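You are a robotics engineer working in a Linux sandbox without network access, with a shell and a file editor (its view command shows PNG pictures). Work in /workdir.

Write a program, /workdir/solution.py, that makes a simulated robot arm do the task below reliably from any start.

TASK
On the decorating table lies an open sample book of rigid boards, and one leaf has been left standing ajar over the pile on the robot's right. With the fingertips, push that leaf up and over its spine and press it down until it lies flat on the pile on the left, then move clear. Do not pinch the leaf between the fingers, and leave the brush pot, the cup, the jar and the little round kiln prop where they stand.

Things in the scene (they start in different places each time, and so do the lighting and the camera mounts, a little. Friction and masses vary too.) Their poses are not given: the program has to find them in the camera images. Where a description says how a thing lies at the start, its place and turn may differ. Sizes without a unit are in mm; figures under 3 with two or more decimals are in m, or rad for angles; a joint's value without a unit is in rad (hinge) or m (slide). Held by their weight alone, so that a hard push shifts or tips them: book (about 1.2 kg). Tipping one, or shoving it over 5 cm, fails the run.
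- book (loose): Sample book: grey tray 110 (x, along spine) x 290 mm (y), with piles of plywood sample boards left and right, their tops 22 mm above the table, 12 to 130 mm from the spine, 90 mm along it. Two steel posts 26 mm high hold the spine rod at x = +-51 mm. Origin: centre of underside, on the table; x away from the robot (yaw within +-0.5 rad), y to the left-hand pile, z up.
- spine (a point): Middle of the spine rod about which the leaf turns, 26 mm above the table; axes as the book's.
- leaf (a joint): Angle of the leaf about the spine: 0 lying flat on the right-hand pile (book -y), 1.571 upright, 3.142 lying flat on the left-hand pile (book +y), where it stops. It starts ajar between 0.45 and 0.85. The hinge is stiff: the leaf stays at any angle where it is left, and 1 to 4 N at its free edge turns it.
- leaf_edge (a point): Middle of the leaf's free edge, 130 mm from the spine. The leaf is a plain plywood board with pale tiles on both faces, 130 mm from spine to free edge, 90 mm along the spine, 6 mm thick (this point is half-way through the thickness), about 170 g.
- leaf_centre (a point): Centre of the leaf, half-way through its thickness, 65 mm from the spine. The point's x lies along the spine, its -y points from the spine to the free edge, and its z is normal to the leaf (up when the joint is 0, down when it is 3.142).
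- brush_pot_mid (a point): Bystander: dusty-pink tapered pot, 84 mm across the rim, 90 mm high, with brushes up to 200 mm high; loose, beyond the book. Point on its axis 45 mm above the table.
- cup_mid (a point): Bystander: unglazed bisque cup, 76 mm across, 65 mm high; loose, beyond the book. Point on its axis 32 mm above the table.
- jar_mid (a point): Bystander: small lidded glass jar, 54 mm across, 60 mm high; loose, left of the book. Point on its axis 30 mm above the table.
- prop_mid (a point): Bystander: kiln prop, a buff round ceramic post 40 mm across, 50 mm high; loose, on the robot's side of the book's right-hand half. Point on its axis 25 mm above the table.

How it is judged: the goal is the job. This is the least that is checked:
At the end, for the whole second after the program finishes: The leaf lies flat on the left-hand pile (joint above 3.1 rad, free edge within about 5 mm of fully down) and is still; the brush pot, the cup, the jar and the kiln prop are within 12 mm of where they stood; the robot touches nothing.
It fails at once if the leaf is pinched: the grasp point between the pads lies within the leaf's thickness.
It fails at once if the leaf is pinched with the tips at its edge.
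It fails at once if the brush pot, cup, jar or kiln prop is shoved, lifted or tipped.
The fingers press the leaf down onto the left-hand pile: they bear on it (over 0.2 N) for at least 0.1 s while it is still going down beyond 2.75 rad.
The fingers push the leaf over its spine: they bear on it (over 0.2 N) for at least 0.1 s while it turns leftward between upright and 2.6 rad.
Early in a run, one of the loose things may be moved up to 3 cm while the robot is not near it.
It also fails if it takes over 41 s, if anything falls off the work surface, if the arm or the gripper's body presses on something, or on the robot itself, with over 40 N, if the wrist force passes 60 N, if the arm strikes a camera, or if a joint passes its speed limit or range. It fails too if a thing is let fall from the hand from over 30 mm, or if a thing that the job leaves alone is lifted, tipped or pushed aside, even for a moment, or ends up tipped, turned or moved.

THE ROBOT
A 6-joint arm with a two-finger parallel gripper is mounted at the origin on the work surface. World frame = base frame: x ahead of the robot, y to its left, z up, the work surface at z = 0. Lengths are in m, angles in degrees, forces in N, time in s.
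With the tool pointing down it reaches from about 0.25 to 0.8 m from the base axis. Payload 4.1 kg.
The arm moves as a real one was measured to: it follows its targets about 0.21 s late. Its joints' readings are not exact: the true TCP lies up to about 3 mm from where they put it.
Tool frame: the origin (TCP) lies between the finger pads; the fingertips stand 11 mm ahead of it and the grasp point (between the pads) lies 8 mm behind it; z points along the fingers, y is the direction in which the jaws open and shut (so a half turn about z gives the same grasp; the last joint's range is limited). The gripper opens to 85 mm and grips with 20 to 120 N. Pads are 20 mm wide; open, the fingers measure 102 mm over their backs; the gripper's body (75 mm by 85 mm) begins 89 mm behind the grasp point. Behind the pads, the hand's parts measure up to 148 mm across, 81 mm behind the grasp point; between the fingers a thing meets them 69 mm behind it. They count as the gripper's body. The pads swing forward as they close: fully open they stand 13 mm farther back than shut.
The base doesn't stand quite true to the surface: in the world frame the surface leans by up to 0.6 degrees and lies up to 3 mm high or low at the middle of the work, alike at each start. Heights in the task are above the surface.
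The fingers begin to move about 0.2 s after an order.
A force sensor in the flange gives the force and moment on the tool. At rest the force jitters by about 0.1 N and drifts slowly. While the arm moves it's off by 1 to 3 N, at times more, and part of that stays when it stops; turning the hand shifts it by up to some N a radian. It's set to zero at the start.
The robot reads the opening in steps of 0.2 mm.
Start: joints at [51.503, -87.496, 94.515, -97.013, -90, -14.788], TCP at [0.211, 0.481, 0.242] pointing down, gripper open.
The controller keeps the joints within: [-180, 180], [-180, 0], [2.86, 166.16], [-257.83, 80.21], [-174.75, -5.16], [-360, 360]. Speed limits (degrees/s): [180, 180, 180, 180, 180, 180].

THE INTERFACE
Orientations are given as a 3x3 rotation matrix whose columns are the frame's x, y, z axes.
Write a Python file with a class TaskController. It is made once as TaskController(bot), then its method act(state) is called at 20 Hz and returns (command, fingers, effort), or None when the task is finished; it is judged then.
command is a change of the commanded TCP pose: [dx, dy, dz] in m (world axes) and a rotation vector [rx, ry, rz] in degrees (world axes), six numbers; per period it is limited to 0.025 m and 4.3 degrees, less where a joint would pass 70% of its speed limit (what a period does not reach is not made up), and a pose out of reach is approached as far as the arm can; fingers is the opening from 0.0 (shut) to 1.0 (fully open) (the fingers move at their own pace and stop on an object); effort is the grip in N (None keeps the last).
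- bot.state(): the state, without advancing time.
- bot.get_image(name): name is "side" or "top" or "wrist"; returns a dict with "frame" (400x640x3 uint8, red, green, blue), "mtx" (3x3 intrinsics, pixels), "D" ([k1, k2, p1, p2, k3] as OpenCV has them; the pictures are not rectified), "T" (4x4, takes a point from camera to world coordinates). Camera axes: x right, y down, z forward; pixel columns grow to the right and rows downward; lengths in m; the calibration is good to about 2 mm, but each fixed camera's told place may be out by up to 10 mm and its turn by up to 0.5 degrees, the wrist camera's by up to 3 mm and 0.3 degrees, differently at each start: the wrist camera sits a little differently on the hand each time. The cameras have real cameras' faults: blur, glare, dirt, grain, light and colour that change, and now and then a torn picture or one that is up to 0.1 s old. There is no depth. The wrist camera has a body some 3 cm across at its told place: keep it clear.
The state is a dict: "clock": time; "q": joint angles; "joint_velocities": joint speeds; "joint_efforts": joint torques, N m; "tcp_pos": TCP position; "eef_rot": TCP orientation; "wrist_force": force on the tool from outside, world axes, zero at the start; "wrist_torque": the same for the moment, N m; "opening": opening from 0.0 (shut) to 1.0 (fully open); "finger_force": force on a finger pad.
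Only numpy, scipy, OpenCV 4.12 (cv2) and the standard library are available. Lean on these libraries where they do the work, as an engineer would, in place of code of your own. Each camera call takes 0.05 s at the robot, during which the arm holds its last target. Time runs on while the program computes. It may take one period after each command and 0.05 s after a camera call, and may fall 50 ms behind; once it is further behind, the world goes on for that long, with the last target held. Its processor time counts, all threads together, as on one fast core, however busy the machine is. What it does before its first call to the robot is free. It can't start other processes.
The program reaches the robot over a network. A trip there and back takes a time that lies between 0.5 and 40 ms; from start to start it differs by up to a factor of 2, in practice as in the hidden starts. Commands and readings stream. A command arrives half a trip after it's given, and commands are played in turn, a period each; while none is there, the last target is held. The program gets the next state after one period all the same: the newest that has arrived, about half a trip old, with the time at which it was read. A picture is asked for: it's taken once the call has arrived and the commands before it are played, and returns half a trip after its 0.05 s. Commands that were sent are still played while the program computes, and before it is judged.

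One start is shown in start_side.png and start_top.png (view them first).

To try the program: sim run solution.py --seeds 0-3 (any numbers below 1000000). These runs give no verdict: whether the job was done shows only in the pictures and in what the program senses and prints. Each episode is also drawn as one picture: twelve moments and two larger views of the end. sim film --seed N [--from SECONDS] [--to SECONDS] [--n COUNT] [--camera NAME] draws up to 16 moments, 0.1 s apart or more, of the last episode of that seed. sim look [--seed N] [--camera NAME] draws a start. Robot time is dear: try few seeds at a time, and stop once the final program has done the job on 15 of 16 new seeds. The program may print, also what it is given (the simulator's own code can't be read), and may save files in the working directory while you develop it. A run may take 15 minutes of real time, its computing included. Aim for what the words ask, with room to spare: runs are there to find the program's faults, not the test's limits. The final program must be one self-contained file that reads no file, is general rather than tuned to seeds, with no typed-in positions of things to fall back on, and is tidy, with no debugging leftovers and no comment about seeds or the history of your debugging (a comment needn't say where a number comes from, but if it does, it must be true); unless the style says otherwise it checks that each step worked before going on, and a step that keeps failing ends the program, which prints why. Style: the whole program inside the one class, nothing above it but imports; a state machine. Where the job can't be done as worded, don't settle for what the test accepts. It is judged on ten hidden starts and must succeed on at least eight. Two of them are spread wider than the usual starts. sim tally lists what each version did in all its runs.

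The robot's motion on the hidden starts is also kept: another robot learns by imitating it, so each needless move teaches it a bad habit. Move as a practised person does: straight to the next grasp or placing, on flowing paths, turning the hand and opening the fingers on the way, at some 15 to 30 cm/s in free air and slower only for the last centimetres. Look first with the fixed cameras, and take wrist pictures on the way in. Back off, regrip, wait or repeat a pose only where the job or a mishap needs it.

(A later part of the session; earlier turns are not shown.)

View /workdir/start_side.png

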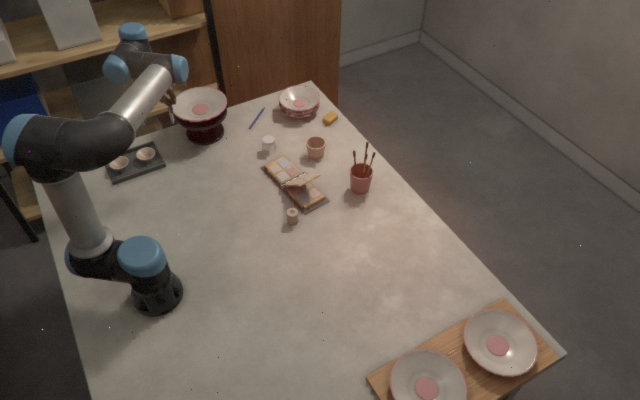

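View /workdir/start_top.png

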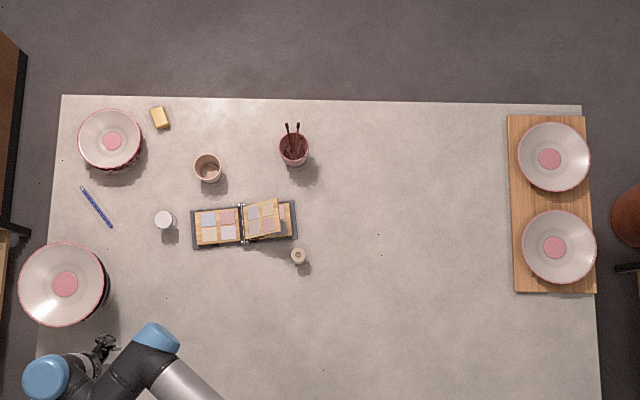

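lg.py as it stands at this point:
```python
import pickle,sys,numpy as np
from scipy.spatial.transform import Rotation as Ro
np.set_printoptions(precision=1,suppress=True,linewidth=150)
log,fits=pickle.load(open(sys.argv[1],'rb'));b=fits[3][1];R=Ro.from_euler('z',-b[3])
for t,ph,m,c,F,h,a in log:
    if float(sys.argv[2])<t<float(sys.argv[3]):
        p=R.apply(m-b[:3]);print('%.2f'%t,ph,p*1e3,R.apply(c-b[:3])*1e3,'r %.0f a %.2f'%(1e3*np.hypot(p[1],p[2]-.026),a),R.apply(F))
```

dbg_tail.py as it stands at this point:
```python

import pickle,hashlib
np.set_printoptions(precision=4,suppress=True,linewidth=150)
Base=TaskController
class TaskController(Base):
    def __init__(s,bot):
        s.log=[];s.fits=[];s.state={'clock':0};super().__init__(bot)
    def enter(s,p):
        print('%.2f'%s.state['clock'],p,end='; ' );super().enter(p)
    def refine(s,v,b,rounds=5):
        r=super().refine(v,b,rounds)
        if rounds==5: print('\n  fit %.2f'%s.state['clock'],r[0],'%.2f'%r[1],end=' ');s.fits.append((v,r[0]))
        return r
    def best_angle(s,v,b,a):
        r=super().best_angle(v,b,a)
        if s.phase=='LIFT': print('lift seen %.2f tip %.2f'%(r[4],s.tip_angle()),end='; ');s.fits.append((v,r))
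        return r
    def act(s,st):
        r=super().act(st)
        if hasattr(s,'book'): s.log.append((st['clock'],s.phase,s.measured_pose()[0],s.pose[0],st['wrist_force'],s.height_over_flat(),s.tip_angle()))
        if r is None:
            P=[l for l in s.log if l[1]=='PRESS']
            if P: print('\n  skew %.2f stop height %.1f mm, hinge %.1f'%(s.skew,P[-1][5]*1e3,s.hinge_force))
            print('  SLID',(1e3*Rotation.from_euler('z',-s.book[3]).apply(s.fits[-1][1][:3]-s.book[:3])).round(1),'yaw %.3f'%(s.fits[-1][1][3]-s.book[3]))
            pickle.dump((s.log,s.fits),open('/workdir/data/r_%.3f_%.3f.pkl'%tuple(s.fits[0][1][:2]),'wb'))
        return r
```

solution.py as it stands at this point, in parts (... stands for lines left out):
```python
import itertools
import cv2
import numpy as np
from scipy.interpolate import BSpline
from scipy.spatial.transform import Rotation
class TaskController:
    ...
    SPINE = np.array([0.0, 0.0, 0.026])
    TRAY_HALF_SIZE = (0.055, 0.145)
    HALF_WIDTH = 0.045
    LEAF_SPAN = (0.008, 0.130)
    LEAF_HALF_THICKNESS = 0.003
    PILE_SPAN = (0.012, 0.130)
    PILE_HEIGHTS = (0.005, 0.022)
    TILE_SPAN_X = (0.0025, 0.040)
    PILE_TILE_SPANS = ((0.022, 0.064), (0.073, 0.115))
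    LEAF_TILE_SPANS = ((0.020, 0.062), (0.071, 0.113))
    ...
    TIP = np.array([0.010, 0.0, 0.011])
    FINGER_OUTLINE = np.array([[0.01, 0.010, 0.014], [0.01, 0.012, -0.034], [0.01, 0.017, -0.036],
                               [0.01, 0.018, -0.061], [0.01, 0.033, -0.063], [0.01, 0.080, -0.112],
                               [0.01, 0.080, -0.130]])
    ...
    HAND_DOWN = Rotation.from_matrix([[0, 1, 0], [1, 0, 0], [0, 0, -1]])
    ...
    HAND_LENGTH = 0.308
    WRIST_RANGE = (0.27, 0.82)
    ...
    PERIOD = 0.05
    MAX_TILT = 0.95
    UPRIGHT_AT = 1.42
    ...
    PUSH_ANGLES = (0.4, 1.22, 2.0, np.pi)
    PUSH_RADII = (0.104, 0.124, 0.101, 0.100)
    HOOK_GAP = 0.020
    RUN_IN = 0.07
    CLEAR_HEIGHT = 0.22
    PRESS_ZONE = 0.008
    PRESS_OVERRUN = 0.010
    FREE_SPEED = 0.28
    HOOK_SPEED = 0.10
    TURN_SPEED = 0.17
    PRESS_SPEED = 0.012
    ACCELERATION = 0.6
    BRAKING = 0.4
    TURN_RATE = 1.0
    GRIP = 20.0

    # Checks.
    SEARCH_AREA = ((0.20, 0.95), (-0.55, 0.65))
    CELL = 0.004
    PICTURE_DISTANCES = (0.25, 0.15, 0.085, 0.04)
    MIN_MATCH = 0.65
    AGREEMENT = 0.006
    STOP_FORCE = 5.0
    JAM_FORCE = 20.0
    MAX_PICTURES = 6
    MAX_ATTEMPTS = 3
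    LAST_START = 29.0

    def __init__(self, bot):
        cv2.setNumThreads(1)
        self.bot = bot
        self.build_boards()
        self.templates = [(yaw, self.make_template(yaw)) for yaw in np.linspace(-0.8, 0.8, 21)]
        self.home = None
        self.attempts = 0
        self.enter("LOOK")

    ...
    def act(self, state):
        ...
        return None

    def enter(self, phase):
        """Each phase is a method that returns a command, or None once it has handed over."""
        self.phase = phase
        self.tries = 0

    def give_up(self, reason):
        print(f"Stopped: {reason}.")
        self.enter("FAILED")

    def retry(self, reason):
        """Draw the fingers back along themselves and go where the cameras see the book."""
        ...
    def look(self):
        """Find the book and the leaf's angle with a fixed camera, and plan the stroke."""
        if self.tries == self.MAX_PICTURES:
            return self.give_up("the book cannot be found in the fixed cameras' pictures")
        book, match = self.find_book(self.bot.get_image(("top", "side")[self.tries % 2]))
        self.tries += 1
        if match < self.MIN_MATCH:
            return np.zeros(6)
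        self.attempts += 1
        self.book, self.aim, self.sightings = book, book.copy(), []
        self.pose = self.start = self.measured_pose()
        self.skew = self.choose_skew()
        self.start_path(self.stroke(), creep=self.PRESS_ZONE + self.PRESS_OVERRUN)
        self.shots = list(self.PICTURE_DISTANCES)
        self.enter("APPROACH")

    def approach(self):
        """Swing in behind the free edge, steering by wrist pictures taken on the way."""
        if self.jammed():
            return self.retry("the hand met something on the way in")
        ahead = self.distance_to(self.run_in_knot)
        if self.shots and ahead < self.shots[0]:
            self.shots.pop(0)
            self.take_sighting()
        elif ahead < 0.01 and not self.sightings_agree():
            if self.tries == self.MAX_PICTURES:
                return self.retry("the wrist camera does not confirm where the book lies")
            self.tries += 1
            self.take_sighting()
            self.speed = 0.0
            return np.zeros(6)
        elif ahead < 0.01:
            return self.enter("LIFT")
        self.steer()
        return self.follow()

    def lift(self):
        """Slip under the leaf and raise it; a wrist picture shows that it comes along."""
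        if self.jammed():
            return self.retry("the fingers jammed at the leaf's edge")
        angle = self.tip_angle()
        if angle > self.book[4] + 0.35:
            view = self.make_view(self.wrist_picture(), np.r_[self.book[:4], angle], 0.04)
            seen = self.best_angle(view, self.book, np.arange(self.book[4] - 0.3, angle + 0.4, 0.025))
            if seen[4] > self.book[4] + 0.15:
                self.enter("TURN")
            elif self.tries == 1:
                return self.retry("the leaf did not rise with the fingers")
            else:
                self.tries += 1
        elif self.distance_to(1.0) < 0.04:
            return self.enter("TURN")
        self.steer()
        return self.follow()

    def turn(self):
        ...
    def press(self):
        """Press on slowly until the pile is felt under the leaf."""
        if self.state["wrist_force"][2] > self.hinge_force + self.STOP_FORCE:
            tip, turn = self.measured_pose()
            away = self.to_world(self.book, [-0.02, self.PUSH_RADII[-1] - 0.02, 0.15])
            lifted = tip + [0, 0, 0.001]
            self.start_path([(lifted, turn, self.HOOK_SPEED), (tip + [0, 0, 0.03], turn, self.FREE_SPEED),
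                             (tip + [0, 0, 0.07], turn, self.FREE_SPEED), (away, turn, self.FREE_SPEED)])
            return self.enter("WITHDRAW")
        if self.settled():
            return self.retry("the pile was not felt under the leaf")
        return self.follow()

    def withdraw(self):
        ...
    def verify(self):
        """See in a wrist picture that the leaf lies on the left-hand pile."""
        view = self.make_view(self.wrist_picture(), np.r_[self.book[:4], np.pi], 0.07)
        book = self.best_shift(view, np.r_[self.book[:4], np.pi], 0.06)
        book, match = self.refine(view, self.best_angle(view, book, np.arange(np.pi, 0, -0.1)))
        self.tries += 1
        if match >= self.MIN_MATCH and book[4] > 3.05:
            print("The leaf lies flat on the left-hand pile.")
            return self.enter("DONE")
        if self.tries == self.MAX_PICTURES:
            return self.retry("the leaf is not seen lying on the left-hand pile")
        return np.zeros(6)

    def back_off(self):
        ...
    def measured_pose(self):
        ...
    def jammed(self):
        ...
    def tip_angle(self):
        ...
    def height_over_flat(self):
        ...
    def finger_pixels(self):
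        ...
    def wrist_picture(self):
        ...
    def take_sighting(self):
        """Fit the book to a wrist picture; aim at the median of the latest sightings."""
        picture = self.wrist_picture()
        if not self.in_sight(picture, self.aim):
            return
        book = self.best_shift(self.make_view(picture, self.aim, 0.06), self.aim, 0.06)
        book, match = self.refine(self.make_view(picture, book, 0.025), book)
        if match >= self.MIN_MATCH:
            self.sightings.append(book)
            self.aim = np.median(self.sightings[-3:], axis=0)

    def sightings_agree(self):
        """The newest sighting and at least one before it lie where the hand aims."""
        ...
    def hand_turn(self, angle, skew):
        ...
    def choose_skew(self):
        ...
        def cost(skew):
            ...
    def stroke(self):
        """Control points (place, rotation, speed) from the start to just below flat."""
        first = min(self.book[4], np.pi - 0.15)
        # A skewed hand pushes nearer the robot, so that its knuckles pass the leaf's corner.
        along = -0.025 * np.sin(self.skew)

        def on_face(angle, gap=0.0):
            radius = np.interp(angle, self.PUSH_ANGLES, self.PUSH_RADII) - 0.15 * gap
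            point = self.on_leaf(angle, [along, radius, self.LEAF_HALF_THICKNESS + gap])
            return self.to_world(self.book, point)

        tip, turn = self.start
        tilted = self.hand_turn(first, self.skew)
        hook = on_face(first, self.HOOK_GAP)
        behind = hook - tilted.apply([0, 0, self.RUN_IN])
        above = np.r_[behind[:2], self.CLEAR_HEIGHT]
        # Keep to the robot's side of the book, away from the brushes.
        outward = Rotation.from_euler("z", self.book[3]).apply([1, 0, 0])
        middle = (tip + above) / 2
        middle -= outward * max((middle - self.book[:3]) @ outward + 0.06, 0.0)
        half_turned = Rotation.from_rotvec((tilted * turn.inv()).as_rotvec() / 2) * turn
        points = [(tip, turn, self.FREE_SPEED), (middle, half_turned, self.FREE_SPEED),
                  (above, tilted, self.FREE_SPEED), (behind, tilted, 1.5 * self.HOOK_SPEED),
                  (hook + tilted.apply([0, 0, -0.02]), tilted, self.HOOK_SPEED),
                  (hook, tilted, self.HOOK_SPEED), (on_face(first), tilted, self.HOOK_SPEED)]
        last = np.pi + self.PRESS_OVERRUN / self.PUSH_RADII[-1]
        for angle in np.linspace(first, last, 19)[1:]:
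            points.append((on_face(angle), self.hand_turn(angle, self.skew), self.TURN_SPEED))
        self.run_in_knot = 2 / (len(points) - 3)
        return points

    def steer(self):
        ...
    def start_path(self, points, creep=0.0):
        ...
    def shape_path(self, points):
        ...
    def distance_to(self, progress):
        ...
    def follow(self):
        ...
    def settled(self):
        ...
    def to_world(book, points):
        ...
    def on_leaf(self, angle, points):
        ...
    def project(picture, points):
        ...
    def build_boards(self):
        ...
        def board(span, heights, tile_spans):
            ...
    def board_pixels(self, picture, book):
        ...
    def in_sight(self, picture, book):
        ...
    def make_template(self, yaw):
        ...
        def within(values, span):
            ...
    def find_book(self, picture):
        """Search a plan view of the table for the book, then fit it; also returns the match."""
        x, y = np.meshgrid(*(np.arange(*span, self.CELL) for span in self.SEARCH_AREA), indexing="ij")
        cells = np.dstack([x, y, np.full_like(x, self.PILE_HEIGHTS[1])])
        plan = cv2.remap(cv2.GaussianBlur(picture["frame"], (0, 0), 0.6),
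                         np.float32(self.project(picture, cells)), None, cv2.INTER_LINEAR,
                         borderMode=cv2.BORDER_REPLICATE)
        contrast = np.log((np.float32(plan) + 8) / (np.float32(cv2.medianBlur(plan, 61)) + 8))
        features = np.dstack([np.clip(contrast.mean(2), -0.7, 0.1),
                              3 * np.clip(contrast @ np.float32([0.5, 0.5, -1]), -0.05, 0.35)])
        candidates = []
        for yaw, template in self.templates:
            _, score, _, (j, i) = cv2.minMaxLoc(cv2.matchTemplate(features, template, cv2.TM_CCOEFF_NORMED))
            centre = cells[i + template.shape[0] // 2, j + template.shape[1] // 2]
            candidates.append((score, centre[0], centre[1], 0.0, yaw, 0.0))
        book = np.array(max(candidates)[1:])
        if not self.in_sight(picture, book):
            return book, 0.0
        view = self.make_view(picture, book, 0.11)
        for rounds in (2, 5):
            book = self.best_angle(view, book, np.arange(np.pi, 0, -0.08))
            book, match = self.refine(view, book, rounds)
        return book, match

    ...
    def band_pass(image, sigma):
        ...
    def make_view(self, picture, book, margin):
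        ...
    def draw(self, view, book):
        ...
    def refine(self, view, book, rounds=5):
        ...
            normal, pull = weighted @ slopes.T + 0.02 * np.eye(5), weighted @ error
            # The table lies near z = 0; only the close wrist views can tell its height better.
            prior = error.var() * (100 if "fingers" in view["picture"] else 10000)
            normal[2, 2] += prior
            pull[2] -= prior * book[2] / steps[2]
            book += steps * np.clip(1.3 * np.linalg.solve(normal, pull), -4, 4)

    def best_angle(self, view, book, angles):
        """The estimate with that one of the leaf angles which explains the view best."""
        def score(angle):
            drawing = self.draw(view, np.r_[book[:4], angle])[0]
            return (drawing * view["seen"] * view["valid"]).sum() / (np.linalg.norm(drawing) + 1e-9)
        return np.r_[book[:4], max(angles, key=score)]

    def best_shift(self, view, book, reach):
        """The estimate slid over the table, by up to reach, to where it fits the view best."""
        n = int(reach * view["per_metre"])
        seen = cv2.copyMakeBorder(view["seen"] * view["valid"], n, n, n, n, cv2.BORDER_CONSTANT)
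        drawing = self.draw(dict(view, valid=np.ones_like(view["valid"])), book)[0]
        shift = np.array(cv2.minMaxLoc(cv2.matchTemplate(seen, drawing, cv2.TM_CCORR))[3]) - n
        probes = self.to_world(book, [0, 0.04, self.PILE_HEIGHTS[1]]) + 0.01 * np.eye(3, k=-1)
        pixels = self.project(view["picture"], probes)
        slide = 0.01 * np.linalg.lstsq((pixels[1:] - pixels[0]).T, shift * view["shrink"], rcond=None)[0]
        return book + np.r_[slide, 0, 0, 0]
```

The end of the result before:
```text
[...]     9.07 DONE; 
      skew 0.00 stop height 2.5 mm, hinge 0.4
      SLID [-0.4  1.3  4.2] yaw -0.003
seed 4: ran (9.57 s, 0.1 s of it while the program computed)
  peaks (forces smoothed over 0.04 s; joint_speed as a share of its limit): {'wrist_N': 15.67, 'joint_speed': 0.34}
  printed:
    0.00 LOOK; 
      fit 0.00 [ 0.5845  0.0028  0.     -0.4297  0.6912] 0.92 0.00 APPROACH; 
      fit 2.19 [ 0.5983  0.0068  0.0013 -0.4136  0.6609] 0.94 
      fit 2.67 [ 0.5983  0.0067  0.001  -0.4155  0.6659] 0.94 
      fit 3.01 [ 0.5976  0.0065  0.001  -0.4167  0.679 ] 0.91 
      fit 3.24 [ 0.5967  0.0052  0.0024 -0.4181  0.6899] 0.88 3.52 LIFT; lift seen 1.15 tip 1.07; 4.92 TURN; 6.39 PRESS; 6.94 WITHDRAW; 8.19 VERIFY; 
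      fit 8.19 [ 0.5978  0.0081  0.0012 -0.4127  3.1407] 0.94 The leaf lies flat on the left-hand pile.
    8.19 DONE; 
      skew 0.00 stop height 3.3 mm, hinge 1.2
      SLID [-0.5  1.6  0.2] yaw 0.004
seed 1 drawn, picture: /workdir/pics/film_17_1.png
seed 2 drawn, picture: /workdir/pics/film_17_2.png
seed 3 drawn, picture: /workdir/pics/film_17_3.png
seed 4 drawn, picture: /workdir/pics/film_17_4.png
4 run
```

```bash
cd /workdir; python3 lg.py data/r_0.585_-0.095.pkl 4.7 8.1 | awk 'NR%2'; sim film --seed 3 --from 4.2 --to 8.7 --n 16 --camera wrist
```

View /workdir/pics/film_17_3.png

```text
4.75 LIFT [   0.3 -120.3   63.1] [  0.1 -98.5  61.6] r 126 a 0.30 [-0.1 -0.8 -0. ]
4.85 LIFT [   0.2 -111.5   58.8] [  0.1 -95.2  72. ] r 116 a 0.29 [-0.8  0.1 -1.4]
4.95 LIFT [   0.1 -104.2   60.3] [  0.1 -91.3  84.2] r 110 a 0.32 [-1.6 -0.5 -1.2]
5.05 LIFT [  0.  -99.1  66.6] [  0.1 -86.8  94.9] r 107 a 0.39 [-0.  -1.5 -1.8]
5.15 LIFT [ -0.  -94.7  75.9] [  0.1 -81.2 104.9] r 107 a 0.48 [-0.  -0.9 -3.8]
5.25 LIFT [ -0.1 -90.   86.2] [  0.1 -74.5 114.4] r 108 a 0.59 [-0.3 -2.1 -3. ]
5.35 LIFT [ -0.2 -84.7  96.4] [  0.1 -66.7 123.3] r 110 a 0.69 [ 0.4 -1.  -3. ]
5.45 LIFT [ -0.3 -78.6 106.1] [  0.1 -57.9 131.6] r 112 a 0.79 [ 0.3 -1.7 -2.2]
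5.62 TURN [ -0.2 -65.8 121.6] [  0.1 -47.9 138.3] r 116 a 0.97 [-0.4 -0.2 -1.7]
5.72 TURN [ -0.1 -60.2 127.8] [  0.1 -36.4 141.6] r 118 a 1.04 [-0.7 -2.4 -1.5]
5.83 TURN [ -0.2 -53.2 132.8] [  0.1 -21.  141.8] r 119 a 1.11 [ 0.1 -2.2 -3.1]
5.92 TURN [ -0.2 -43.4 136.9] [  0.1  -4.1 139.4] r 119 a 1.20 [-1.8 -2.3  0.8]
6.03 TURN [  0.1 -30.5 139.2] [  0.1  12.1 134.4] r 117 a 1.31 [-1.5 -2.5  1.4]
6.12 TURN [  0.4 -15.3 139.2] [  0.1  27.3 126.9] r 114 a 1.44 [-0.7 -2.9  1.3]
6.22 TURN [  0.6   0.3 136.6] [  0.1  41.8 118. ] r 111 a 1.57 [-1.7 -2.1  1.7]
6.33 TURN [  0.7  15.6 131.2] [  0.1  56.3 109.2] r 106 a 1.72 [-1.2 -1.5  2.1]
6.42 TURN [  0.7  30.5 123.9] [ 0.1 69.4 98.4] r 103 a 1.87 [-0.2 -2.1  1.9]
6.53 TURN [  0.7  45.1 115.5] [ 0.1 80.5 85.5] r 100 a 2.04 [-1.6 -0.9  1.9]
6.62 TURN [  0.7  58.8 105.8] [ 0.1 89.3 71. ] r 99 a 2.21 [-0.2  0.7  2.8]
6.72 TURN [ 0.7 71.  94.3] [ 0.1 94.9 57.2] r 99 a 2.38 [0.1 0.3 1.6]
6.83 TURN [ 0.7 81.3 81.1] [ 0.1 97.5 46.7] r 98 a 2.55 [-0.9 -0.1  0.9]
6.92 TURN [ 0.6 88.8 67.7] [ 0.1 98.7 39.9] r 98 a 2.70 [ 0.2 -0.5  0.6]
7.03 TURN [ 0.5 93.6 55.9] [ 0.1 99.  37.1] r 98 a 2.83 [ 0.3 -2.1  0.1]
7.12 TURN [ 0.3 96.4 47. ] [ 0.1 99.1 35.9] r 99 a 2.93 [ 0.2 -1.4 -0.6]
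7.22 PRESS [ 0.2 97.8 41.4] [ 0.1 99.2 34.7] r 99 a 2.99 [ 0.6 -0.9  0.4]
7.33 PRESS [ 0.2 98.5 38.2] [ 0.1 99.3 33.5] r 99 a 3.02 [-0.5 -1.6  0.6]
7.42 PRESS [ 0.2 98.8 36.2] [ 0.1 99.4 32.3] r 99 a 3.04 [-0.8 -1.1  0.8]
7.53 PRESS [ 0.2 99.  34.7] [ 0.1 99.4 31.1] r 99 a 3.05 [-0.5 -1.5  0.4]
7.62 PRESS [ 0.2 99.1 33.4] [ 0.1 99.5 29.9] r 99 a 3.07 [-0.4 -1.5  0.6]
7.72 PRESS [ 0.2 99.2 32.2] [ 0.1 99.6 28.7] r 99 a 3.08 [-0.6 -1.5  1.1]
7.83 WITHDRAW [ 0.2 99.3 31. ] [ 0.2 99.3 33.5] r 99 a 3.09 [-2.3 -1.1  8.2]
7.92 WITHDRAW [ 0.7 99.2 30.7] [ 0.2 99.2 41. ] r 99 a 3.09 [-5.5 -0.1 18. ]
8.03 WITHDRAW [ 0.2 99.3 31.9] [-0.  99.  54.5] r 100 a 3.08 [-0.8  0.1 -0.4]
picture: /workdir/pics/part_2_3.png
```

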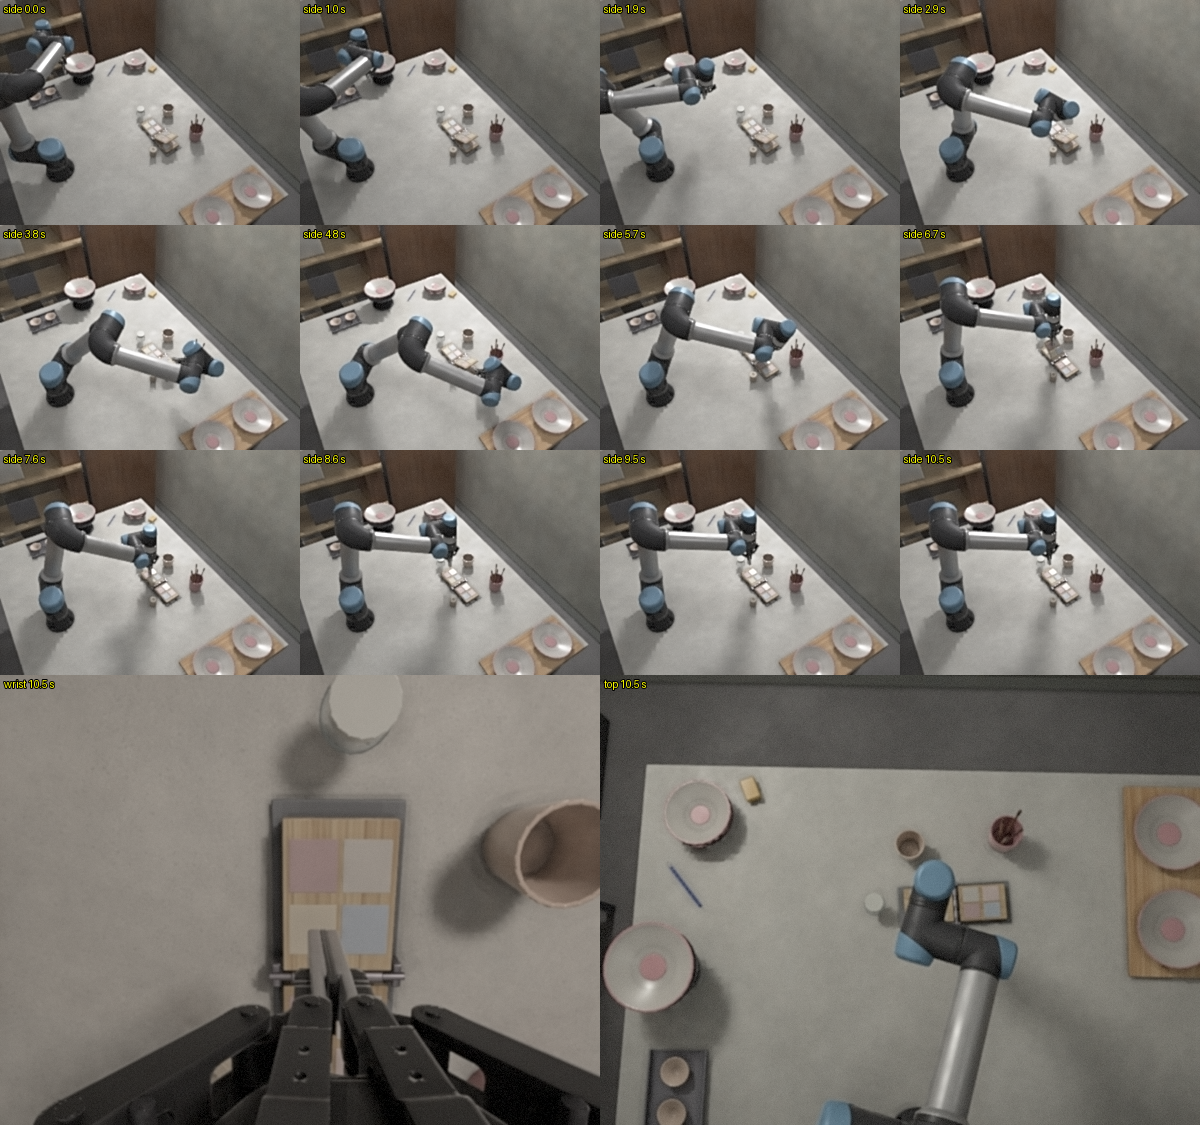

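View /workdir/pics/part_2_3.png

```bash
cd /workdir; cat > rob.py <<'E'
# offline: sighting robustness to a displaced book, using saved wrist pictures
import pickle,glob,numpy as np,time
from solution import TaskController as C
np.set_printoptions(precision=4,suppress=True,linewidth=150)
c=C(None);rng=np.random.default_rng(0)
for f in sorted(glob.glob('data/r_*.pkl')):
    log,fits=pickle.load(open(f,'rb'));ref=np.median([b for v,b in fits[2:5]],0);ref[4]=fits[0][1][4];out=[]
    for v,_ in fits[1:5]:
        c.wrist_picture=lambda:v['picture'];ok=bad=0;an=[];T=0
        for k in range(12):
            a=rng.uniform(0,6.28);c.aim=ref+[.05*np.cos(a),.05*np.sin(a),0,rng.uniform(-.1,.1),0];c.sightings=[]
            t=time.time();c.take_sighting();T=max(T,time.time()-t)
            if c.sightings:
                e=np.linalg.norm(c.sightings[0][:3]-ref[:3]);ok+=e<.006;bad+=e>=.006;an.append(abs(c.sightings[0][4]-ref[4]))
        out.append('ok%d bad%d da%.2f %.0fms'%(ok,bad,max(an+[0]),T*1e3))
    print(f,out)
E
python3 rob.py
```

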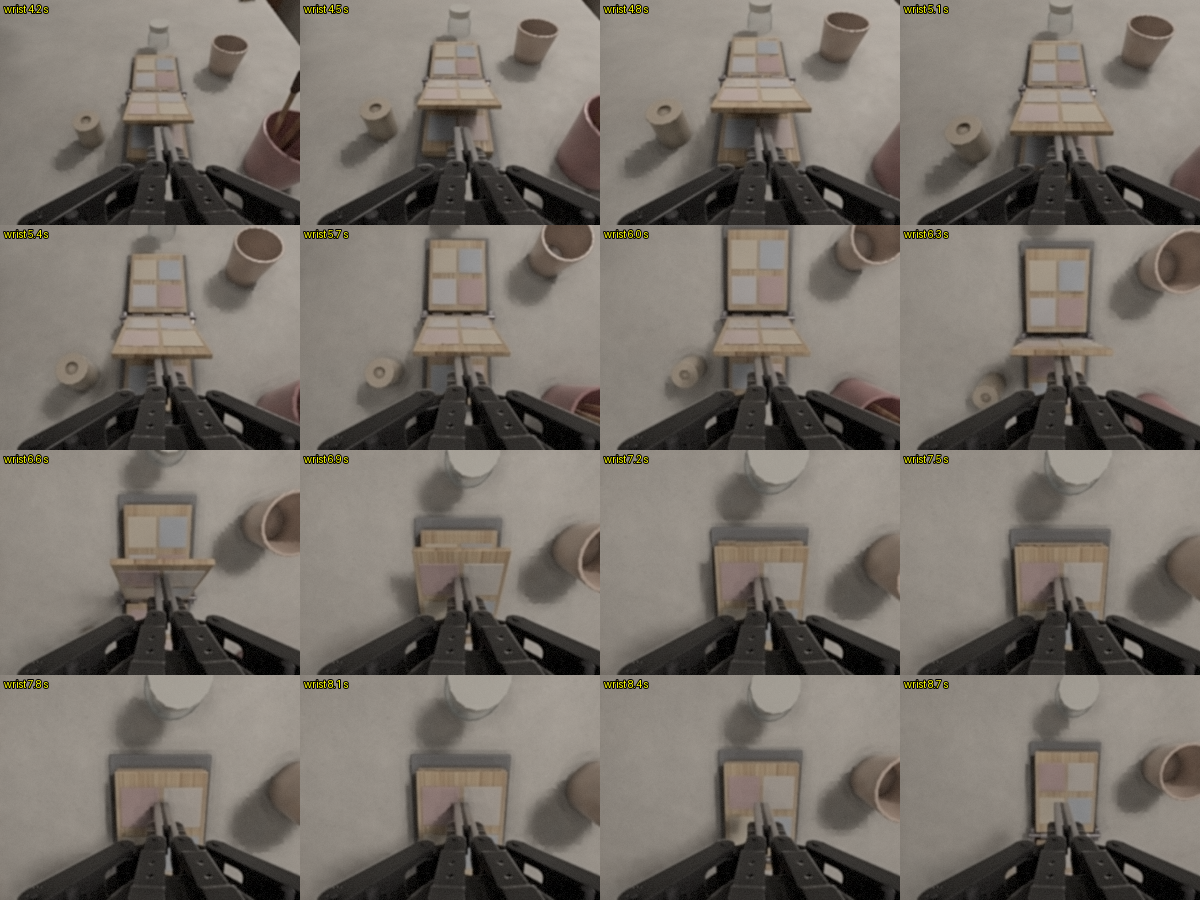

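```text
data/r_0.480_0.024.pkl ['ok12 bad0 da0.18 44ms', 'ok12 bad0 da0.03 39ms', 'ok11 bad0 da0.02 46ms', 'ok7 bad0 da0.02 40ms']
data/r_0.584_0.003.pkl ['ok12 bad0 da0.09 41ms', 'ok12 bad0 da0.05 45ms', 'ok12 bad0 da0.02 40ms', 'ok12 bad0 da0.01 43ms']
data/r_0.585_-0.095.pkl ['ok10 bad0 da0.00 44ms', 'ok8 bad3 da0.02 39ms', 'ok12 bad0 da0.06 37ms', 'ok3 bad0 da0.03 41ms']
data/r_0.645_0.252.pkl ['ok11 bad0 da0.14 47ms', 'ok12 bad0 da0.04 55ms', 'ok9 bad0 da0.04 49ms', 'ok10 bad0 da0.01 45ms']
```

```bash
cd /workdir; python3 - <<'E'
s=open('solution.py').read()
def rep(a,b):
    global s
    assert s.count(a)==1,a
    s=s.replace(a,b)
rep('''        if not self.in_sight(picture, self.aim):
            return
        book = self.best_shift(self.make_view(picture, self.aim, 0.06), self.aim, 0.06)
        book, match = self.refine(self.make_view(picture, book, 0.025), book)
        if match >= self.MIN_MATCH:
            self.sightings.append(book)
            self.aim = np.median(self.sightings[-3:], axis=0)
''','''        if not self.in_sight(picture, self.aim):
            return
        book, match = self.relocate(picture, self.aim)
        if match >= self.MIN_MATCH:
            self.sightings.append(book)
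            latest = np.array(self.sightings[-3:])
            # The fingers hide much of the leaf, so the fixed camera's angle counts twice.
            angle = np.median(np.r_[latest[:, 4], self.first_angle, self.first_angle])
            self.aim = np.r_[np.median(latest[:, :4], axis=0), angle]
''')
rep('''        view = self.make_view(self.wrist_picture(), np.r_[self.book[:4], np.pi], 0.06)
        book = self.best_shift(view, np.r_[self.book[:4], np.pi], 0.03)
        book, match = self.refine(view, self.best_angle(view, book, np.arange(np.pi, 0, -0.1)))
        self.tries += 1
        if match >= self.MIN_MATCH and book[4] > 3.05:
            print("The leaf lies flat on the left-hand pile.")
            return self.enter("DONE")
''' if '0.03)\n        book, match' in s else s[s.index("        view = self.make_view(self.wrist_picture(), np.r_[self.book[:4], np.pi]"):s.index('        if self.tries == self.MAX_PICTURES:\n            return self.retry("the leaf is not seen')],
'''        picture = self.wrist_picture()
        book, _ = self.relocate(picture, np.r_[self.book[:4], np.pi])
        view = self.make_view(picture, book, 0.05)
        book, match = self.refine(view, self.best_angle(view, book, np.arange(np.pi, 0, -0.1)))
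        self.tries += 1
        if match >= self.MIN_MATCH and book[4] > self.SEEN_FLAT:
            return self.succeed()
''')
rep('''    def give_up(self, reason):''','''    def succeed(self):
        print("The leaf lies flat on the left-hand pile.")
        self.enter("DONE")

    def give_up(self, reason):''')
rep('''        self.attempts += 1
''','''        if self.pile_felt and book[4] > self.SEEN_FLAT:
            return self.succeed()
        self.attempts += 1
        self.first_angle, self.pile_felt = book[4], False
''')
rep('''        self.attempts = 0
''','''        self.attempts = 0
        self.pile_felt = False
''')
rep('''            tip, turn = self.measured_pose()
            away''','''            self.pile_felt = True
            tip, turn = self.measured_pose()
            away''')
rep("    MIN_MATCH = 0.65\n","    MIN_MATCH = 0.70\n    SEEN_FLAT = 3.05\n")
rep("self.distance_to(self.run_in_knot)","self.distance_to(self.run_in_progress)")
rep("        if angle > self.book[4] + 0.35:","        if self.progress > self.contact_progress and angle > self.book[4] + 0.35:")
rep("        self.run_in_knot = 2 / (len(points) - 3)\n","""        # The spline passes its control point i at progress (i - 1) / (count - 3).
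        self.run_in_progress, self.contact_progress = np.array([2, 5]) / (len(points) - 3)
""")
rep("self.PUSH_RADII) - 0.15 * gap\n","self.PUSH_RADII)\n")
rep("hook = on_face(first, self.HOOK_GAP)","hook = on_face(first, self.HOOK_GAP) + tilted.apply([0, 0, 0.003])")
rep('''    def best_angle(self''','''    def relocate(self, picture, book):
        """Fit the book to a picture in which it may lie some centimetres off the estimate."""
        for reach in (0.06, 0.03):
            book = self.best_shift(self.make_view(picture, book, reach), book, reach)
            book, match = self.refine(self.make_view(picture, book, 0.025), book, 2 if reach > 0.05 else 4)
        return book, match

    def best_angle(self''')
rep('''        for reach in (0.06, 0.03):''','''        for reach, rounds in ((0.06, 2), (0.05, 4)):''')
rep("book, 2 if reach > 0.05 else 4)","book, rounds)")
open('solution.py','w').write(s)
E
sed -i 's/if rounds==5:/if rounds>=4:/' dbg_tail.py; sed -i 's/run_in_knot/run_in_progress/' off.py
sed -i 's/c.sightings=\[\]/c.sightings=[];c.first_angle=ref[4]/' rob.py; python3 rob.py; python3 off.py | grep -v r: | awk 'NR%3==0'
```

```text
data/r_0.480_0.024.pkl ['ok12 bad0 da0.18 52ms', 'ok12 bad0 da0.01 58ms', 'ok11 bad0 da0.02 51ms', 'ok8 bad0 da0.02 52ms']
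data/r_0.584_0.003.pkl ['ok12 bad0 da0.07 57ms', 'ok12 bad0 da0.04 51ms', 'ok12 bad0 da0.02 47ms', 'ok12 bad0 da0.01 49ms']
data/r_0.585_-0.095.pkl ['ok10 bad0 da0.00 48ms', 'ok8 bad3 da0.02 50ms', 'ok12 bad0 da0.05 101ms', 'ok5 bad0 da0.05 41ms']
data/r_0.645_0.252.pkl ['ok11 bad0 da0.12 73ms', 'ok12 bad0 da0.05 65ms', 'ok9 bad0 da0.04 50ms', 'ok11 bad0 da0.01 60ms']
[ 0.44 -0.18  0.    0.45] skew 0.00 t 6.7 err 0.0000 q3 63..127 q5 -90..-67 q2max -47 vmax 88 pad 13 rest 14 low 38 xmax 64 gp 9
[ 0.44 -0.18  0.55  0.85] skew 0.00 t 6.1 err 0.0000 q3 58..133 q5 -90..-78 q2max -54 vmax 90 pad 17 rest 18 low 89 xmax 64 gp 10
[0.44 0.3  0.   0.45] skew 0.00 t 5.1 err 0.0000 q3 95..128 q5 -90..-42 q2max -68 vmax 97 pad 14 rest 14 low 38 xmax 64 gp 9
[0.44 0.3  0.55 0.85] skew 0.00 t 4.5 err 0.0000 q3 90..112 q5 -90..-65 q2max -73 vmax 89 pad 16 rest 18 low 90 xmax 64 gp 10
[ 0.7  -0.18  0.    0.45] skew 0.35 t 7.0 err 0.0000 q3 45..120 q5 -90..-45 q2max -36 vmax 58 pad 10 rest 6 low 38 xmax 53 gp 9
[ 0.7  -0.18  0.55  0.85] skew 0.80 t 6.4 err 0.0000 q3 35..113 q5 -90..-61 q2max -39 vmax 63 pad 8 rest 12 low 90 xmax 31 gp 6
[0.7  0.3  0.   0.45] skew 0.00 t 5.8 err 0.0000 q3 57..110 q5 -90..-38 q2max -42 vmax 57 pad 14 rest 14 low 38 xmax 64 gp 9
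[0.7  0.3  0.55 0.85] skew 0.15 t 5.2 err 0.0000 q3 35..99 q5 -90..-62 q2max -39 vmax 68 pad 14 rest 17 low 90 xmax 60 gp 10
[0.57 0.06 0.   0.45] skew 0.00 t 6.1 err 0.0000 q3 81..119 q5 -90..-51 q2max -56 vmax 72 pad 14 rest 14 low 38 xmax 64 gp 9
[0.57 0.06 0.55 0.85] skew 0.00 t 5.5 err 0.0000 q3 55..112 q5 -90..-72 q2max -52 vmax 71 pad 17 rest 18 low 89 xmax 64 gp 10
[0.57 0.06 0.   2.8 ] skew 0.00 t 3.5 err 0.0000 q3 91..104 q5 -90..-90 q2max -68 vmax 47 pad 19 rest 40 low 60 xmax 64 gp 21
```

```bash
cd /workdir; python3 - <<'E'
s=open('solution.py').read()
a=s.index("    def relocate(self");b=s.index("    def best_angle(self")
s=s[:a]+s[b:]
s=s[:s.index("    def best_shift(self")]+'''    def relocate(self, picture, book):
        """Fit the book to a picture in which it may lie some centimetres off the estimate."""
        view = self.make_view(picture, book, self.SEARCH_REACH)
        n = int(self.SEARCH_REACH * view["per_metre"])
        seen = cv2.copyMakeBorder(view["seen"] * view["valid"], n, n, n, n, cv2.BORDER_CONSTANT)
        drawing = self.draw(dict(view, valid=np.ones_like(view["valid"])), book)[0]
        scores = cv2.matchTemplate(seen, drawing, cv2.TM_CCORR)
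        probes = self.to_world(book, [0, 0.06, self.PILE_HEIGHTS[1]]) + 0.01 * np.eye(3, k=-1)
        pixels = self.project(picture, probes) / view["shrink"]
        to_table = 0.01 * np.linalg.pinv((pixels[1:] - pixels[0]).T)
        # The tiles repeat, so several of the best shifts are tried.
        trials = []
        for _ in range(3):
            peak = cv2.minMaxLoc(scores)[3]
            cv2.circle(scores, peak, n // 4, 0, cv2.FILLED)
            shifted = book + np.r_[to_table @ (np.array(peak) - n), 0, 0, 0]
            trials.append(self.refine(self.make_view(picture, shifted, 0.02), shifted, 2))
        book = max(trials, key=lambda trial: trial[1])[0]
        return self.refine(self.make_view(picture, book, 0.02), book, 4)
'''
s=s.replace("    CELL = 0.004\n","    CELL = 0.004\n    SEARCH_REACH = 0.07\n")
open('solution.py','w').write(s)
E
python3 rob.py
```

```text
data/r_0.480_0.024.pkl ['ok12 bad0 da0.17 68ms', 'ok12 bad0 da0.01 86ms', 'ok12 bad0 da0.02 78ms', 'ok8 bad0 da0.02 73ms']
data/r_0.584_0.003.pkl ['ok12 bad0 da0.08 76ms', 'ok12 bad0 da0.04 83ms', 'ok12 bad0 da0.02 75ms', 'ok12 bad0 da0.01 76ms']
data/r_0.585_-0.095.pkl ['ok12 bad0 da0.00 70ms', 'ok12 bad0 da0.01 74ms', 'ok12 bad0 da0.01 78ms', 'ok8 bad0 da0.03 76ms']
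data/r_0.645_0.252.pkl ['ok12 bad0 da0.13 92ms', 'ok12 bad0 da0.04 90ms', 'ok12 bad0 da0.04 78ms', 'ok11 bad0 da0.01 66ms']
```

```bash
cd /workdir; python3 - <<'E'
s=open('solution.py').read()
s=s.replace("so several of the best shifts are tried.","so the next best shifts are tried unless the first fits well.")
s=s.replace("shifted, 2))\n","shifted, 2))\n            if trials[-1][1] > self.SURE_MATCH:\n                break\n")
s=s.replace("    SEEN_FLAT =","    SURE_MATCH = 0.82\n    SEEN_FLAT =")
open('solution.py','w').write(s)
E
python3 rob.py
cat solution.py dbg_tail.py > dbg.py
cat dbg.py > skew.py; cat >> skew.py <<'E'
    def choose_skew(s): return 0.65
E
sim run skew.py --seeds 3-3; sim run dbg.py --seeds 5-7 | grep -v drawn
```

```text
data/r_0.480_0.024.pkl ['ok12 bad0 da0.17 52ms', 'ok12 bad0 da0.01 51ms', 'ok12 bad0 da0.02 69ms', 'ok8 bad0 da0.02 82ms']
data/r_0.584_0.003.pkl ['ok12 bad0 da0.08 71ms', 'ok12 bad0 da0.04 46ms', 'ok12 bad0 da0.02 84ms', 'ok12 bad0 da0.01 79ms']
data/r_0.585_-0.095.pkl ['ok12 bad0 da0.00 57ms', 'ok12 bad0 da0.01 63ms', 'ok12 bad0 da0.01 84ms', 'ok8 bad0 da0.03 86ms']
data/r_0.645_0.252.pkl ['ok12 bad0 da0.13 86ms', 'ok12 bad0 da0.04 72ms', 'ok12 bad0 da0.04 95ms', 'ok11 bad0 da0.01 80ms']
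seed 3: ran (10.37 s, 0.1 s of it while the program computed)
  peaks (forces smoothed over 0.04 s; joint_speed as a share of its limit): {'wrist_N': 20.73, 'joint_speed': 0.38}
  printed:
    0.00 LOOK; 
      fit 0.00 [ 0.5855 -0.0949  0.      0.0866  0.4511] 0.85 0.00 APPROACH; 
      fit 2.68 [ 0.5886 -0.0844  0.0034  0.0877  0.468 ] 0.89 
      fit 3.12 [ 0.59   -0.0835  0.0014  0.096   0.4341] 0.92 
      fit 3.44 [ 0.5886 -0.0833  0.0014  0.0934  0.4571] 0.87 
      fit 3.72 [ 0.5876 -0.0841  0.0016  0.0838  0.4789] 0.84 3.95 LIFT; lift seen 0.95 tip 0.85; 5.40 TURN; 7.12 PRESS; 7.72 WITHDRAW; 8.97 VERIFY; 
      fit 8.97 [ 0.5892 -0.0775  0.0032  0.0857  3.1201] 0.85 
      fit 8.97 [ 0.5892 -0.0773  0.0034  0.0859  3.1125] 0.85 The leaf lies flat on the left-hand pile.
    8.97 DONE; 
      skew 0.65 stop height 2.5 mm, hinge -0.3
      SLID [1.2 6.1 1.9] yaw -0.007
seed 3 drawn, picture: /workdir/pics/film_18_3.png
1 run
seed 5: ran (9.34 s, 0.08 s of it while the program computed)
  peaks (forces smoothed over 0.04 s; joint_speed as a share of its limit): {'wrist_N': 13.03, 'joint_speed': 0.34}
  printed:
    0.00 LOOK; 
      fit 0.00 [ 0.6202  0.2109  0.     -0.2203  0.4606] 0.93 0.00 APPROACH; 
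      fit 1.82 [ 0.6258  0.2176  0.0036 -0.2083  0.4248] 0.92 
      fit 2.23 [ 0.6268  0.2191  0.0021 -0.2064  0.4017] 0.91 
      fit 2.55 [ 0.6265  0.2192  0.0016 -0.2069  0.4265] 0.85 
      fit 2.83 [ 0.6252  0.219   0.0026 -0.2149  0.4475] 0.89 3.09 LIFT; lift seen 0.90 tip 0.83; 4.49 TURN; 6.21 PRESS; 6.71 WITHDRAW; 7.96 VERIFY; 
      fit 7.96 [ 0.6245  0.2213  0.0037 -0.2106  3.1308] 0.94 
      fit 7.96 [ 0.6245  0.2213  0.0034 -0.211   3.1312] 0.94 The leaf lies flat on the left-hand pile.
    7.96 DONE; 
      skew 0.00 stop height 3.7 mm, hinge 0.7
      SLID [-2.4  1.7  1.3] yaw -0.004
seed 6: ran (9.81 s, 0.1 s of it while the program computed)
  peaks (forces smoothed over 0.04 s; joint_speed as a share of its limit): {'wrist_N': 20.47, 'joint_speed': 0.32}
  printed:
    0.00 LOOK; 
      fit 0.00 [ 0.6063 -0.0588 -0.     -0.1207  0.8362] 0.88 0.00 APPROACH; 
      fit 2.45 [ 0.6113 -0.0519  0.0034 -0.1268  0.904 ] 0.93 
      fit 2.88 [ 0.6113 -0.052   0.0027 -0.1266  0.8139] 0.93 
      fit 3.22 [ 0.6116 -0.052   0.0018 -0.1197  0.8197] 0.90 
      fit 3.49 [ 0.611  -0.052   0.0014 -0.1228  0.8331] 0.88 3.73 LIFT; lift seen 1.26 tip 1.20; 5.12 TURN; 6.51 PRESS; 7.16 WITHDRAW; 8.41 VERIFY; 
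      fit 8.41 [ 0.6111 -0.0502  0.0016 -0.1185  3.0933] 0.87 
      fit 8.41 [ 0.6112 -0.0505  0.0022 -0.1197  3.1239] 0.88 The leaf lies flat on the left-hand pile.
    8.41 DONE; 
      skew 0.00 stop height 1.9 mm, hinge 0.9
      SLID [-0.3  1.5  0.3] yaw 0.003
seed 7: ran (9.49 s, 0.1 s of it while the program computed)
  peaks (forces smoothed over 0.04 s; joint_speed as a share of its limit): {'wrist_N': 14.85, 'joint_speed': 0.32}
  printed:
    0.00 LOOK; 
      fit 0.00 [ 0.6569  0.1883  0.     -0.2684  0.5595] 0.91 0.00 APPROACH; 
      fit 1.90 [ 0.658   0.1928  0.0052 -0.2614  0.5546] 0.91 
      fit 2.38 [ 0.6594  0.1936  0.0024 -0.2608  0.5335] 0.90 
      fit 2.71 [ 0.6588  0.1933  0.0017 -0.2654  0.5512] 0.87 
      fit 2.99 [ 0.6576  0.1921  0.0034 -0.2706  0.5618] 0.88 3.23 LIFT; lift seen 0.98 tip 0.92; 4.62 TURN; 6.25 PRESS; 6.85 WITHDRAW; 8.10 VERIFY; 
      fit 8.10 [ 0.6602  0.2036  0.0041 -0.2647  3.0998] 0.89 
      fit 8.10 [ 0.6604  0.2032  0.004  -0.2645  3.1219] 0.89 The leaf lies flat on the left-hand pile.
    8.10 DONE; 
      skew 0.00 stop height 2.7 mm, hinge 1.5
      SLID [-1.1 10.   1.5] yaw 0.001
3 run
```

```bash
cd /workdir; python3 lg.py data/r_0.657*.pkl 3.9 7.3; sim film --seed 7 --from 4.3 --to 5.8 --n 16 --camera wrist
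```

```text
3.92 LIFT [   0.2 -115.6   75.7] [  0.  -94.9  77.4] r 126 a 0.40 [-1.  -3.3  0.8]
3.98 LIFT [   0.1 -111.4   73.3] [  0.  -92.7  82.4] r 121 a 0.40 [ 0.4 -1.9 -0.1]
4.03 LIFT [   0.  -107.3   72.4] [  0.  -90.3  88. ] r 117 a 0.40 [-0.1 -1.3 -0.9]
4.08 LIFT [  -0.1 -103.6   72.9] [  0.  -87.8  93.7] r 114 a 0.42 [-0.4 -1.5 -0.6]
4.12 LIFT [  -0.1 -100.4   74.9] [  0.  -85.2  98.8] r 112 a 0.45 [-0.5 -3.7 -0.8]
4.17 LIFT [ -0.2 -97.4  77.8] [  0.  -82.4 103.8] r 110 a 0.48 [-0.3 -3.2 -0.4]
4.22 LIFT [ -0.3 -94.8  81.5] [  0.  -79.2 108.7] r 110 a 0.52 [ 0.2 -4.5 -2.3]
4.28 LIFT [ -0.4 -92.   85.6] [  0.  -75.8 113.5] r 110 a 0.57 [ 1.2 -3.1 -3.2]
4.33 LIFT [ -0.5 -89.2  90.1] [  0.  -72.1 118.2] r 110 a 0.62 [-0.2 -1.9 -2.8]
4.38 LIFT [ -0.7 -86.3  94.6] [  0.  -68.1 122.7] r 110 a 0.67 [ 0.8 -2.  -2.4]
4.42 LIFT [ -0.7 -83.2  99.3] [  0.  -63.9 127. ] r 111 a 0.72 [ 1.6 -2.7 -2.3]
4.47 LIFT [ -0.8 -80.  103.9] [  0.  -59.4 131. ] r 112 a 0.77 [ 0.7 -1.5 -3.3]
4.53 LIFT [ -0.8 -76.7 108.5] [  0.  -54.5 134.7] r 113 a 0.82 [-1.2 -1.8 -2.5]
4.58 LIFT [ -0.8 -73.1 113. ] [  0.  -49.3 137.7] r 114 a 0.87 [-0.8 -1.5 -1.9]
4.62 TURN [ -0.7 -69.3 117.4] [  0.  -43.7 140. ] r 115 a 0.92 [-1.2 -2.1 -1.9]
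4.75 TURN [ -0.4 -58.8 127.6] [  0.  -37.6 141.6] r 117 a 1.04 [-0.5 -0.3 -1.6]
4.80 TURN [ -0.4 -55.4 130.8] [  0.  -30.9 142.6] r 119 a 1.08 [-1.2 -1.8 -0.3]
4.85 TURN [ -0.4 -52.3 133.1] [  0.  -22.9 142.7] r 119 a 1.11 [-0.6 -2.5 -2.6]
4.90 TURN [ -0.3 -48.7 135.1] [  0.  -14.4 141.9] r 119 a 1.15 [-1.2 -3.8 -2. ]
4.95 TURN [ -0.2 -44.3 136.9] [  0.   -6.  140.6] r 119 a 1.19 [-1.1 -3.3 -0.5]
5.00 TURN [ -0.  -38.8 138.4] [ -0.    2.2 138.6] r 119 a 1.24 [-0.7 -3.2  3.3]
5.05 TURN [  0.2 -32.4 139.6] [ -0.   10.3 135.9] r 118 a 1.29 [-0.7 -2.7  2.1]
5.10 TURN [  0.4 -25.1 140.2] [ -0.   18.1 132.6] r 117 a 1.35 [-0.6 -1.3  2.8]
5.15 TURN [  0.4 -17.4 140.1] [ -0.   25.7 128.7] r 115 a 1.42 [ 0.5 -2.9  1.9]
5.20 TURN [  0.5  -9.6 139.3] [ -0.   33.1 124.5] r 114 a 1.49 [-0.3 -2.4  2.3]
5.25 TURN [  0.5  -1.7 137.8] [ -0.   40.3 120. ] r 112 a 1.56 [ 0.6 -2.4  2.8]
5.30 TURN [  0.5   6.1 135.6] [ -0.   47.5 115.6] r 110 a 1.63 [-0.5 -3.4  1.9]
5.35 TURN [  0.6  13.8 132.8] [ -0.   54.7 111. ] r 108 a 1.70 [ 0.  -3.3  2. ]
5.40 TURN [  0.6  21.3 129.5] [ -0.   61.6 106. ] r 106 a 1.78 [ 0.3 -2.1  2. ]
5.45 TURN [  0.6  28.8 125.8] [ -0.   68.1 100.5] r 104 a 1.85 [ 0.  -1.1  2.7]
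5.50 TURN [  0.6  36.2 121.8] [-0.  74.  94.4] r 102 a 1.93 [-0.7 -1.5  3. ]
5.55 TURN [  0.6  43.5 117.6] [-0.  79.4 87.9] r 101 a 2.02 [-0.9 -1.2  2.8]
5.60 TURN [  0.6  50.6 113. ] [-0.  84.2 80.9] r 101 a 2.10 [-0.1 -1.1  1.8]
5.65 TURN [  0.5  57.4 108. ] [-0.  88.5 73.5] r 100 a 2.19 [-0.1 -1.4  2.5]
5.70 TURN [  0.5  63.9 102.6] [-0.  91.9 66.1] r 100 a 2.27 [ 0.4 -0.7  1.8]
5.75 TURN [ 0.5 70.  96.7] [-0.  94.4 59.4] r 99 a 2.36 [-0.7 -0.1  3.4]
5.80 TURN [ 0.5 75.5 90.4] [-0.  96.2 53.5] r 99 a 2.44 [-1.  -0.2  2.5]
5.85 TURN [ 0.5 80.5 83.7] [-0.  97.4 48.5] r 99 a 2.53 [-1.   0.1  3.3]
5.90 TURN [ 0.4 84.8 76.9] [-0.  98.1 44.4] r 99 a 2.61 [-0.3  0.4  2.8]
5.95 TURN [ 0.3 88.5 70.2] [-0.  98.6 41.3] r 99 a 2.68 [-1.1 -0.1  1.5]
6.00 TURN [ 0.3 91.4 63.8] [-0.  98.9 39.1] r 99 a 2.76 [0.3 0.8 1.7]
6.05 TURN [ 0.2 93.6 58. ] [-0. 99. 38.] r 99 a 2.82 [0.1 0.9 0.9]
6.10 TURN [ 0.2 95.3 53. ] [-0.  99.1 37.4] r 99 a 2.87 [ 0.2 -0.6  1.9]
6.15 TURN [ 0.2 96.4 48.6] [-0.  99.1 36.8] r 99 a 2.92 [0.5 0.2 0.9]
6.20 TURN [ 0.1 97.3 45.2] [-0.  99.2 36.2] r 99 a 2.95 [0.1 0.  1.2]
6.25 PRESS [ 0.1 97.8 42.5] [-0.  99.2 35.6] r 99 a 2.98 [-0.3 -0.6  1.5]
6.30 PRESS [ 0.1 98.2 40.6] [-0.  99.3 35. ] r 99 a 3.00 [-0.9 -1.3  1.9]
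6.35 PRESS [ 0.1 98.5 39.2] [-0.  99.3 34.4] r 99 a 3.02 [-0.1 -1.2  1.9]
6.40 PRESS [ 0.  98.7 38. ] [-0.  99.4 33.8] r 99 a 3.03 [-0.5 -0.9  1.7]
6.45 PRESS [ 0.1 98.9 37.1] [-0.  99.4 33.2] r 99 a 3.04 [-0.2 -0.9  2. ]
6.50 PRESS [ 0.1 99.  36.3] [-0.  99.4 32.6] r 100 a 3.05 [-0.3 -1.   2.3]
6.55 PRESS [ 0.1 99.1 35.6] [-0.  99.5 32. ] r 100 a 3.05 [-0.2 -0.8  2.1]
6.60 PRESS [ 0.1 99.1 34.9] [-0.  99.5 31.4] r 100 a 3.06 [-0.1 -1.2  2.4]
6.65 PRESS [ 0.1 99.2 34.3] [-0.  99.5 30.8] r 100 a 3.07 [ 0.4 -0.4  2.6]
6.70 PRESS [ 0.1 99.3 33.6] [-0.  99.6 30.2] r 100 a 3.07 [-0.1 -0.7  2.2]
6.75 PRESS [ 0.1 99.3 33. ] [-0.  99.6 29.6] r 100 a 3.08 [-0.3 -1.   1.7]
6.80 PRESS [ 0.1 99.4 32.4] [-0.  99.6 29. ] r 100 a 3.08 [-0.7 -1.3  3.5]
6.85 WITHDRAW [ 0.2 99.4 32.2] [ 0.2 99.4 34.7] r 100 a 3.09 [-1.8 -2.5 10.2]
6.90 WITHDRAW [ 0.4 99.5 32.1] [ 0.2 99.4 37.7] r 100 a 3.09 [-2.8 -3.  14.4]
6.95 WITHDRAW [ 0.6 99.7 32.1] [ 0.2 99.4 42.2] r 100 a 3.09 [-3.1 -3.2 15.5]
7.00 WITHDRAW [ 0.5 99.6 32.4] [ 0.1 99.3 48.2] r 100 a 3.09 [ 0.5 -0.6  3.4]
7.05 WITHDRAW [ 0.2 99.5 33. ] [-0.  99.2 55.7] r 100 a 3.08 [-0.6  0.1 -0.3]
7.10 WITHDRAW [ 0.1 99.4 35. ] [-0.5 98.8 64.7] r 100 a 3.06 [-0.3  0.2 -0.3]
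7.15 WITHDRAW [ 0.  99.3 38.2] [-1.2 98.  75.1] r 100 a 3.03 [-0.8 -0.3 -0.4]
7.20 WITHDRAW [ 0.  99.3 42.6] [-2.6 96.7 87. ] r 101 a 2.98 [-0.5  0.  -0.6]
7.25 WITHDRAW [-0.1 99.2 48.3] [-4.4 95.  97.9] r 102 a 2.93 [-0.2 -0.2 -0.9]
picture: /workdir/pics/part_3_7.png
```

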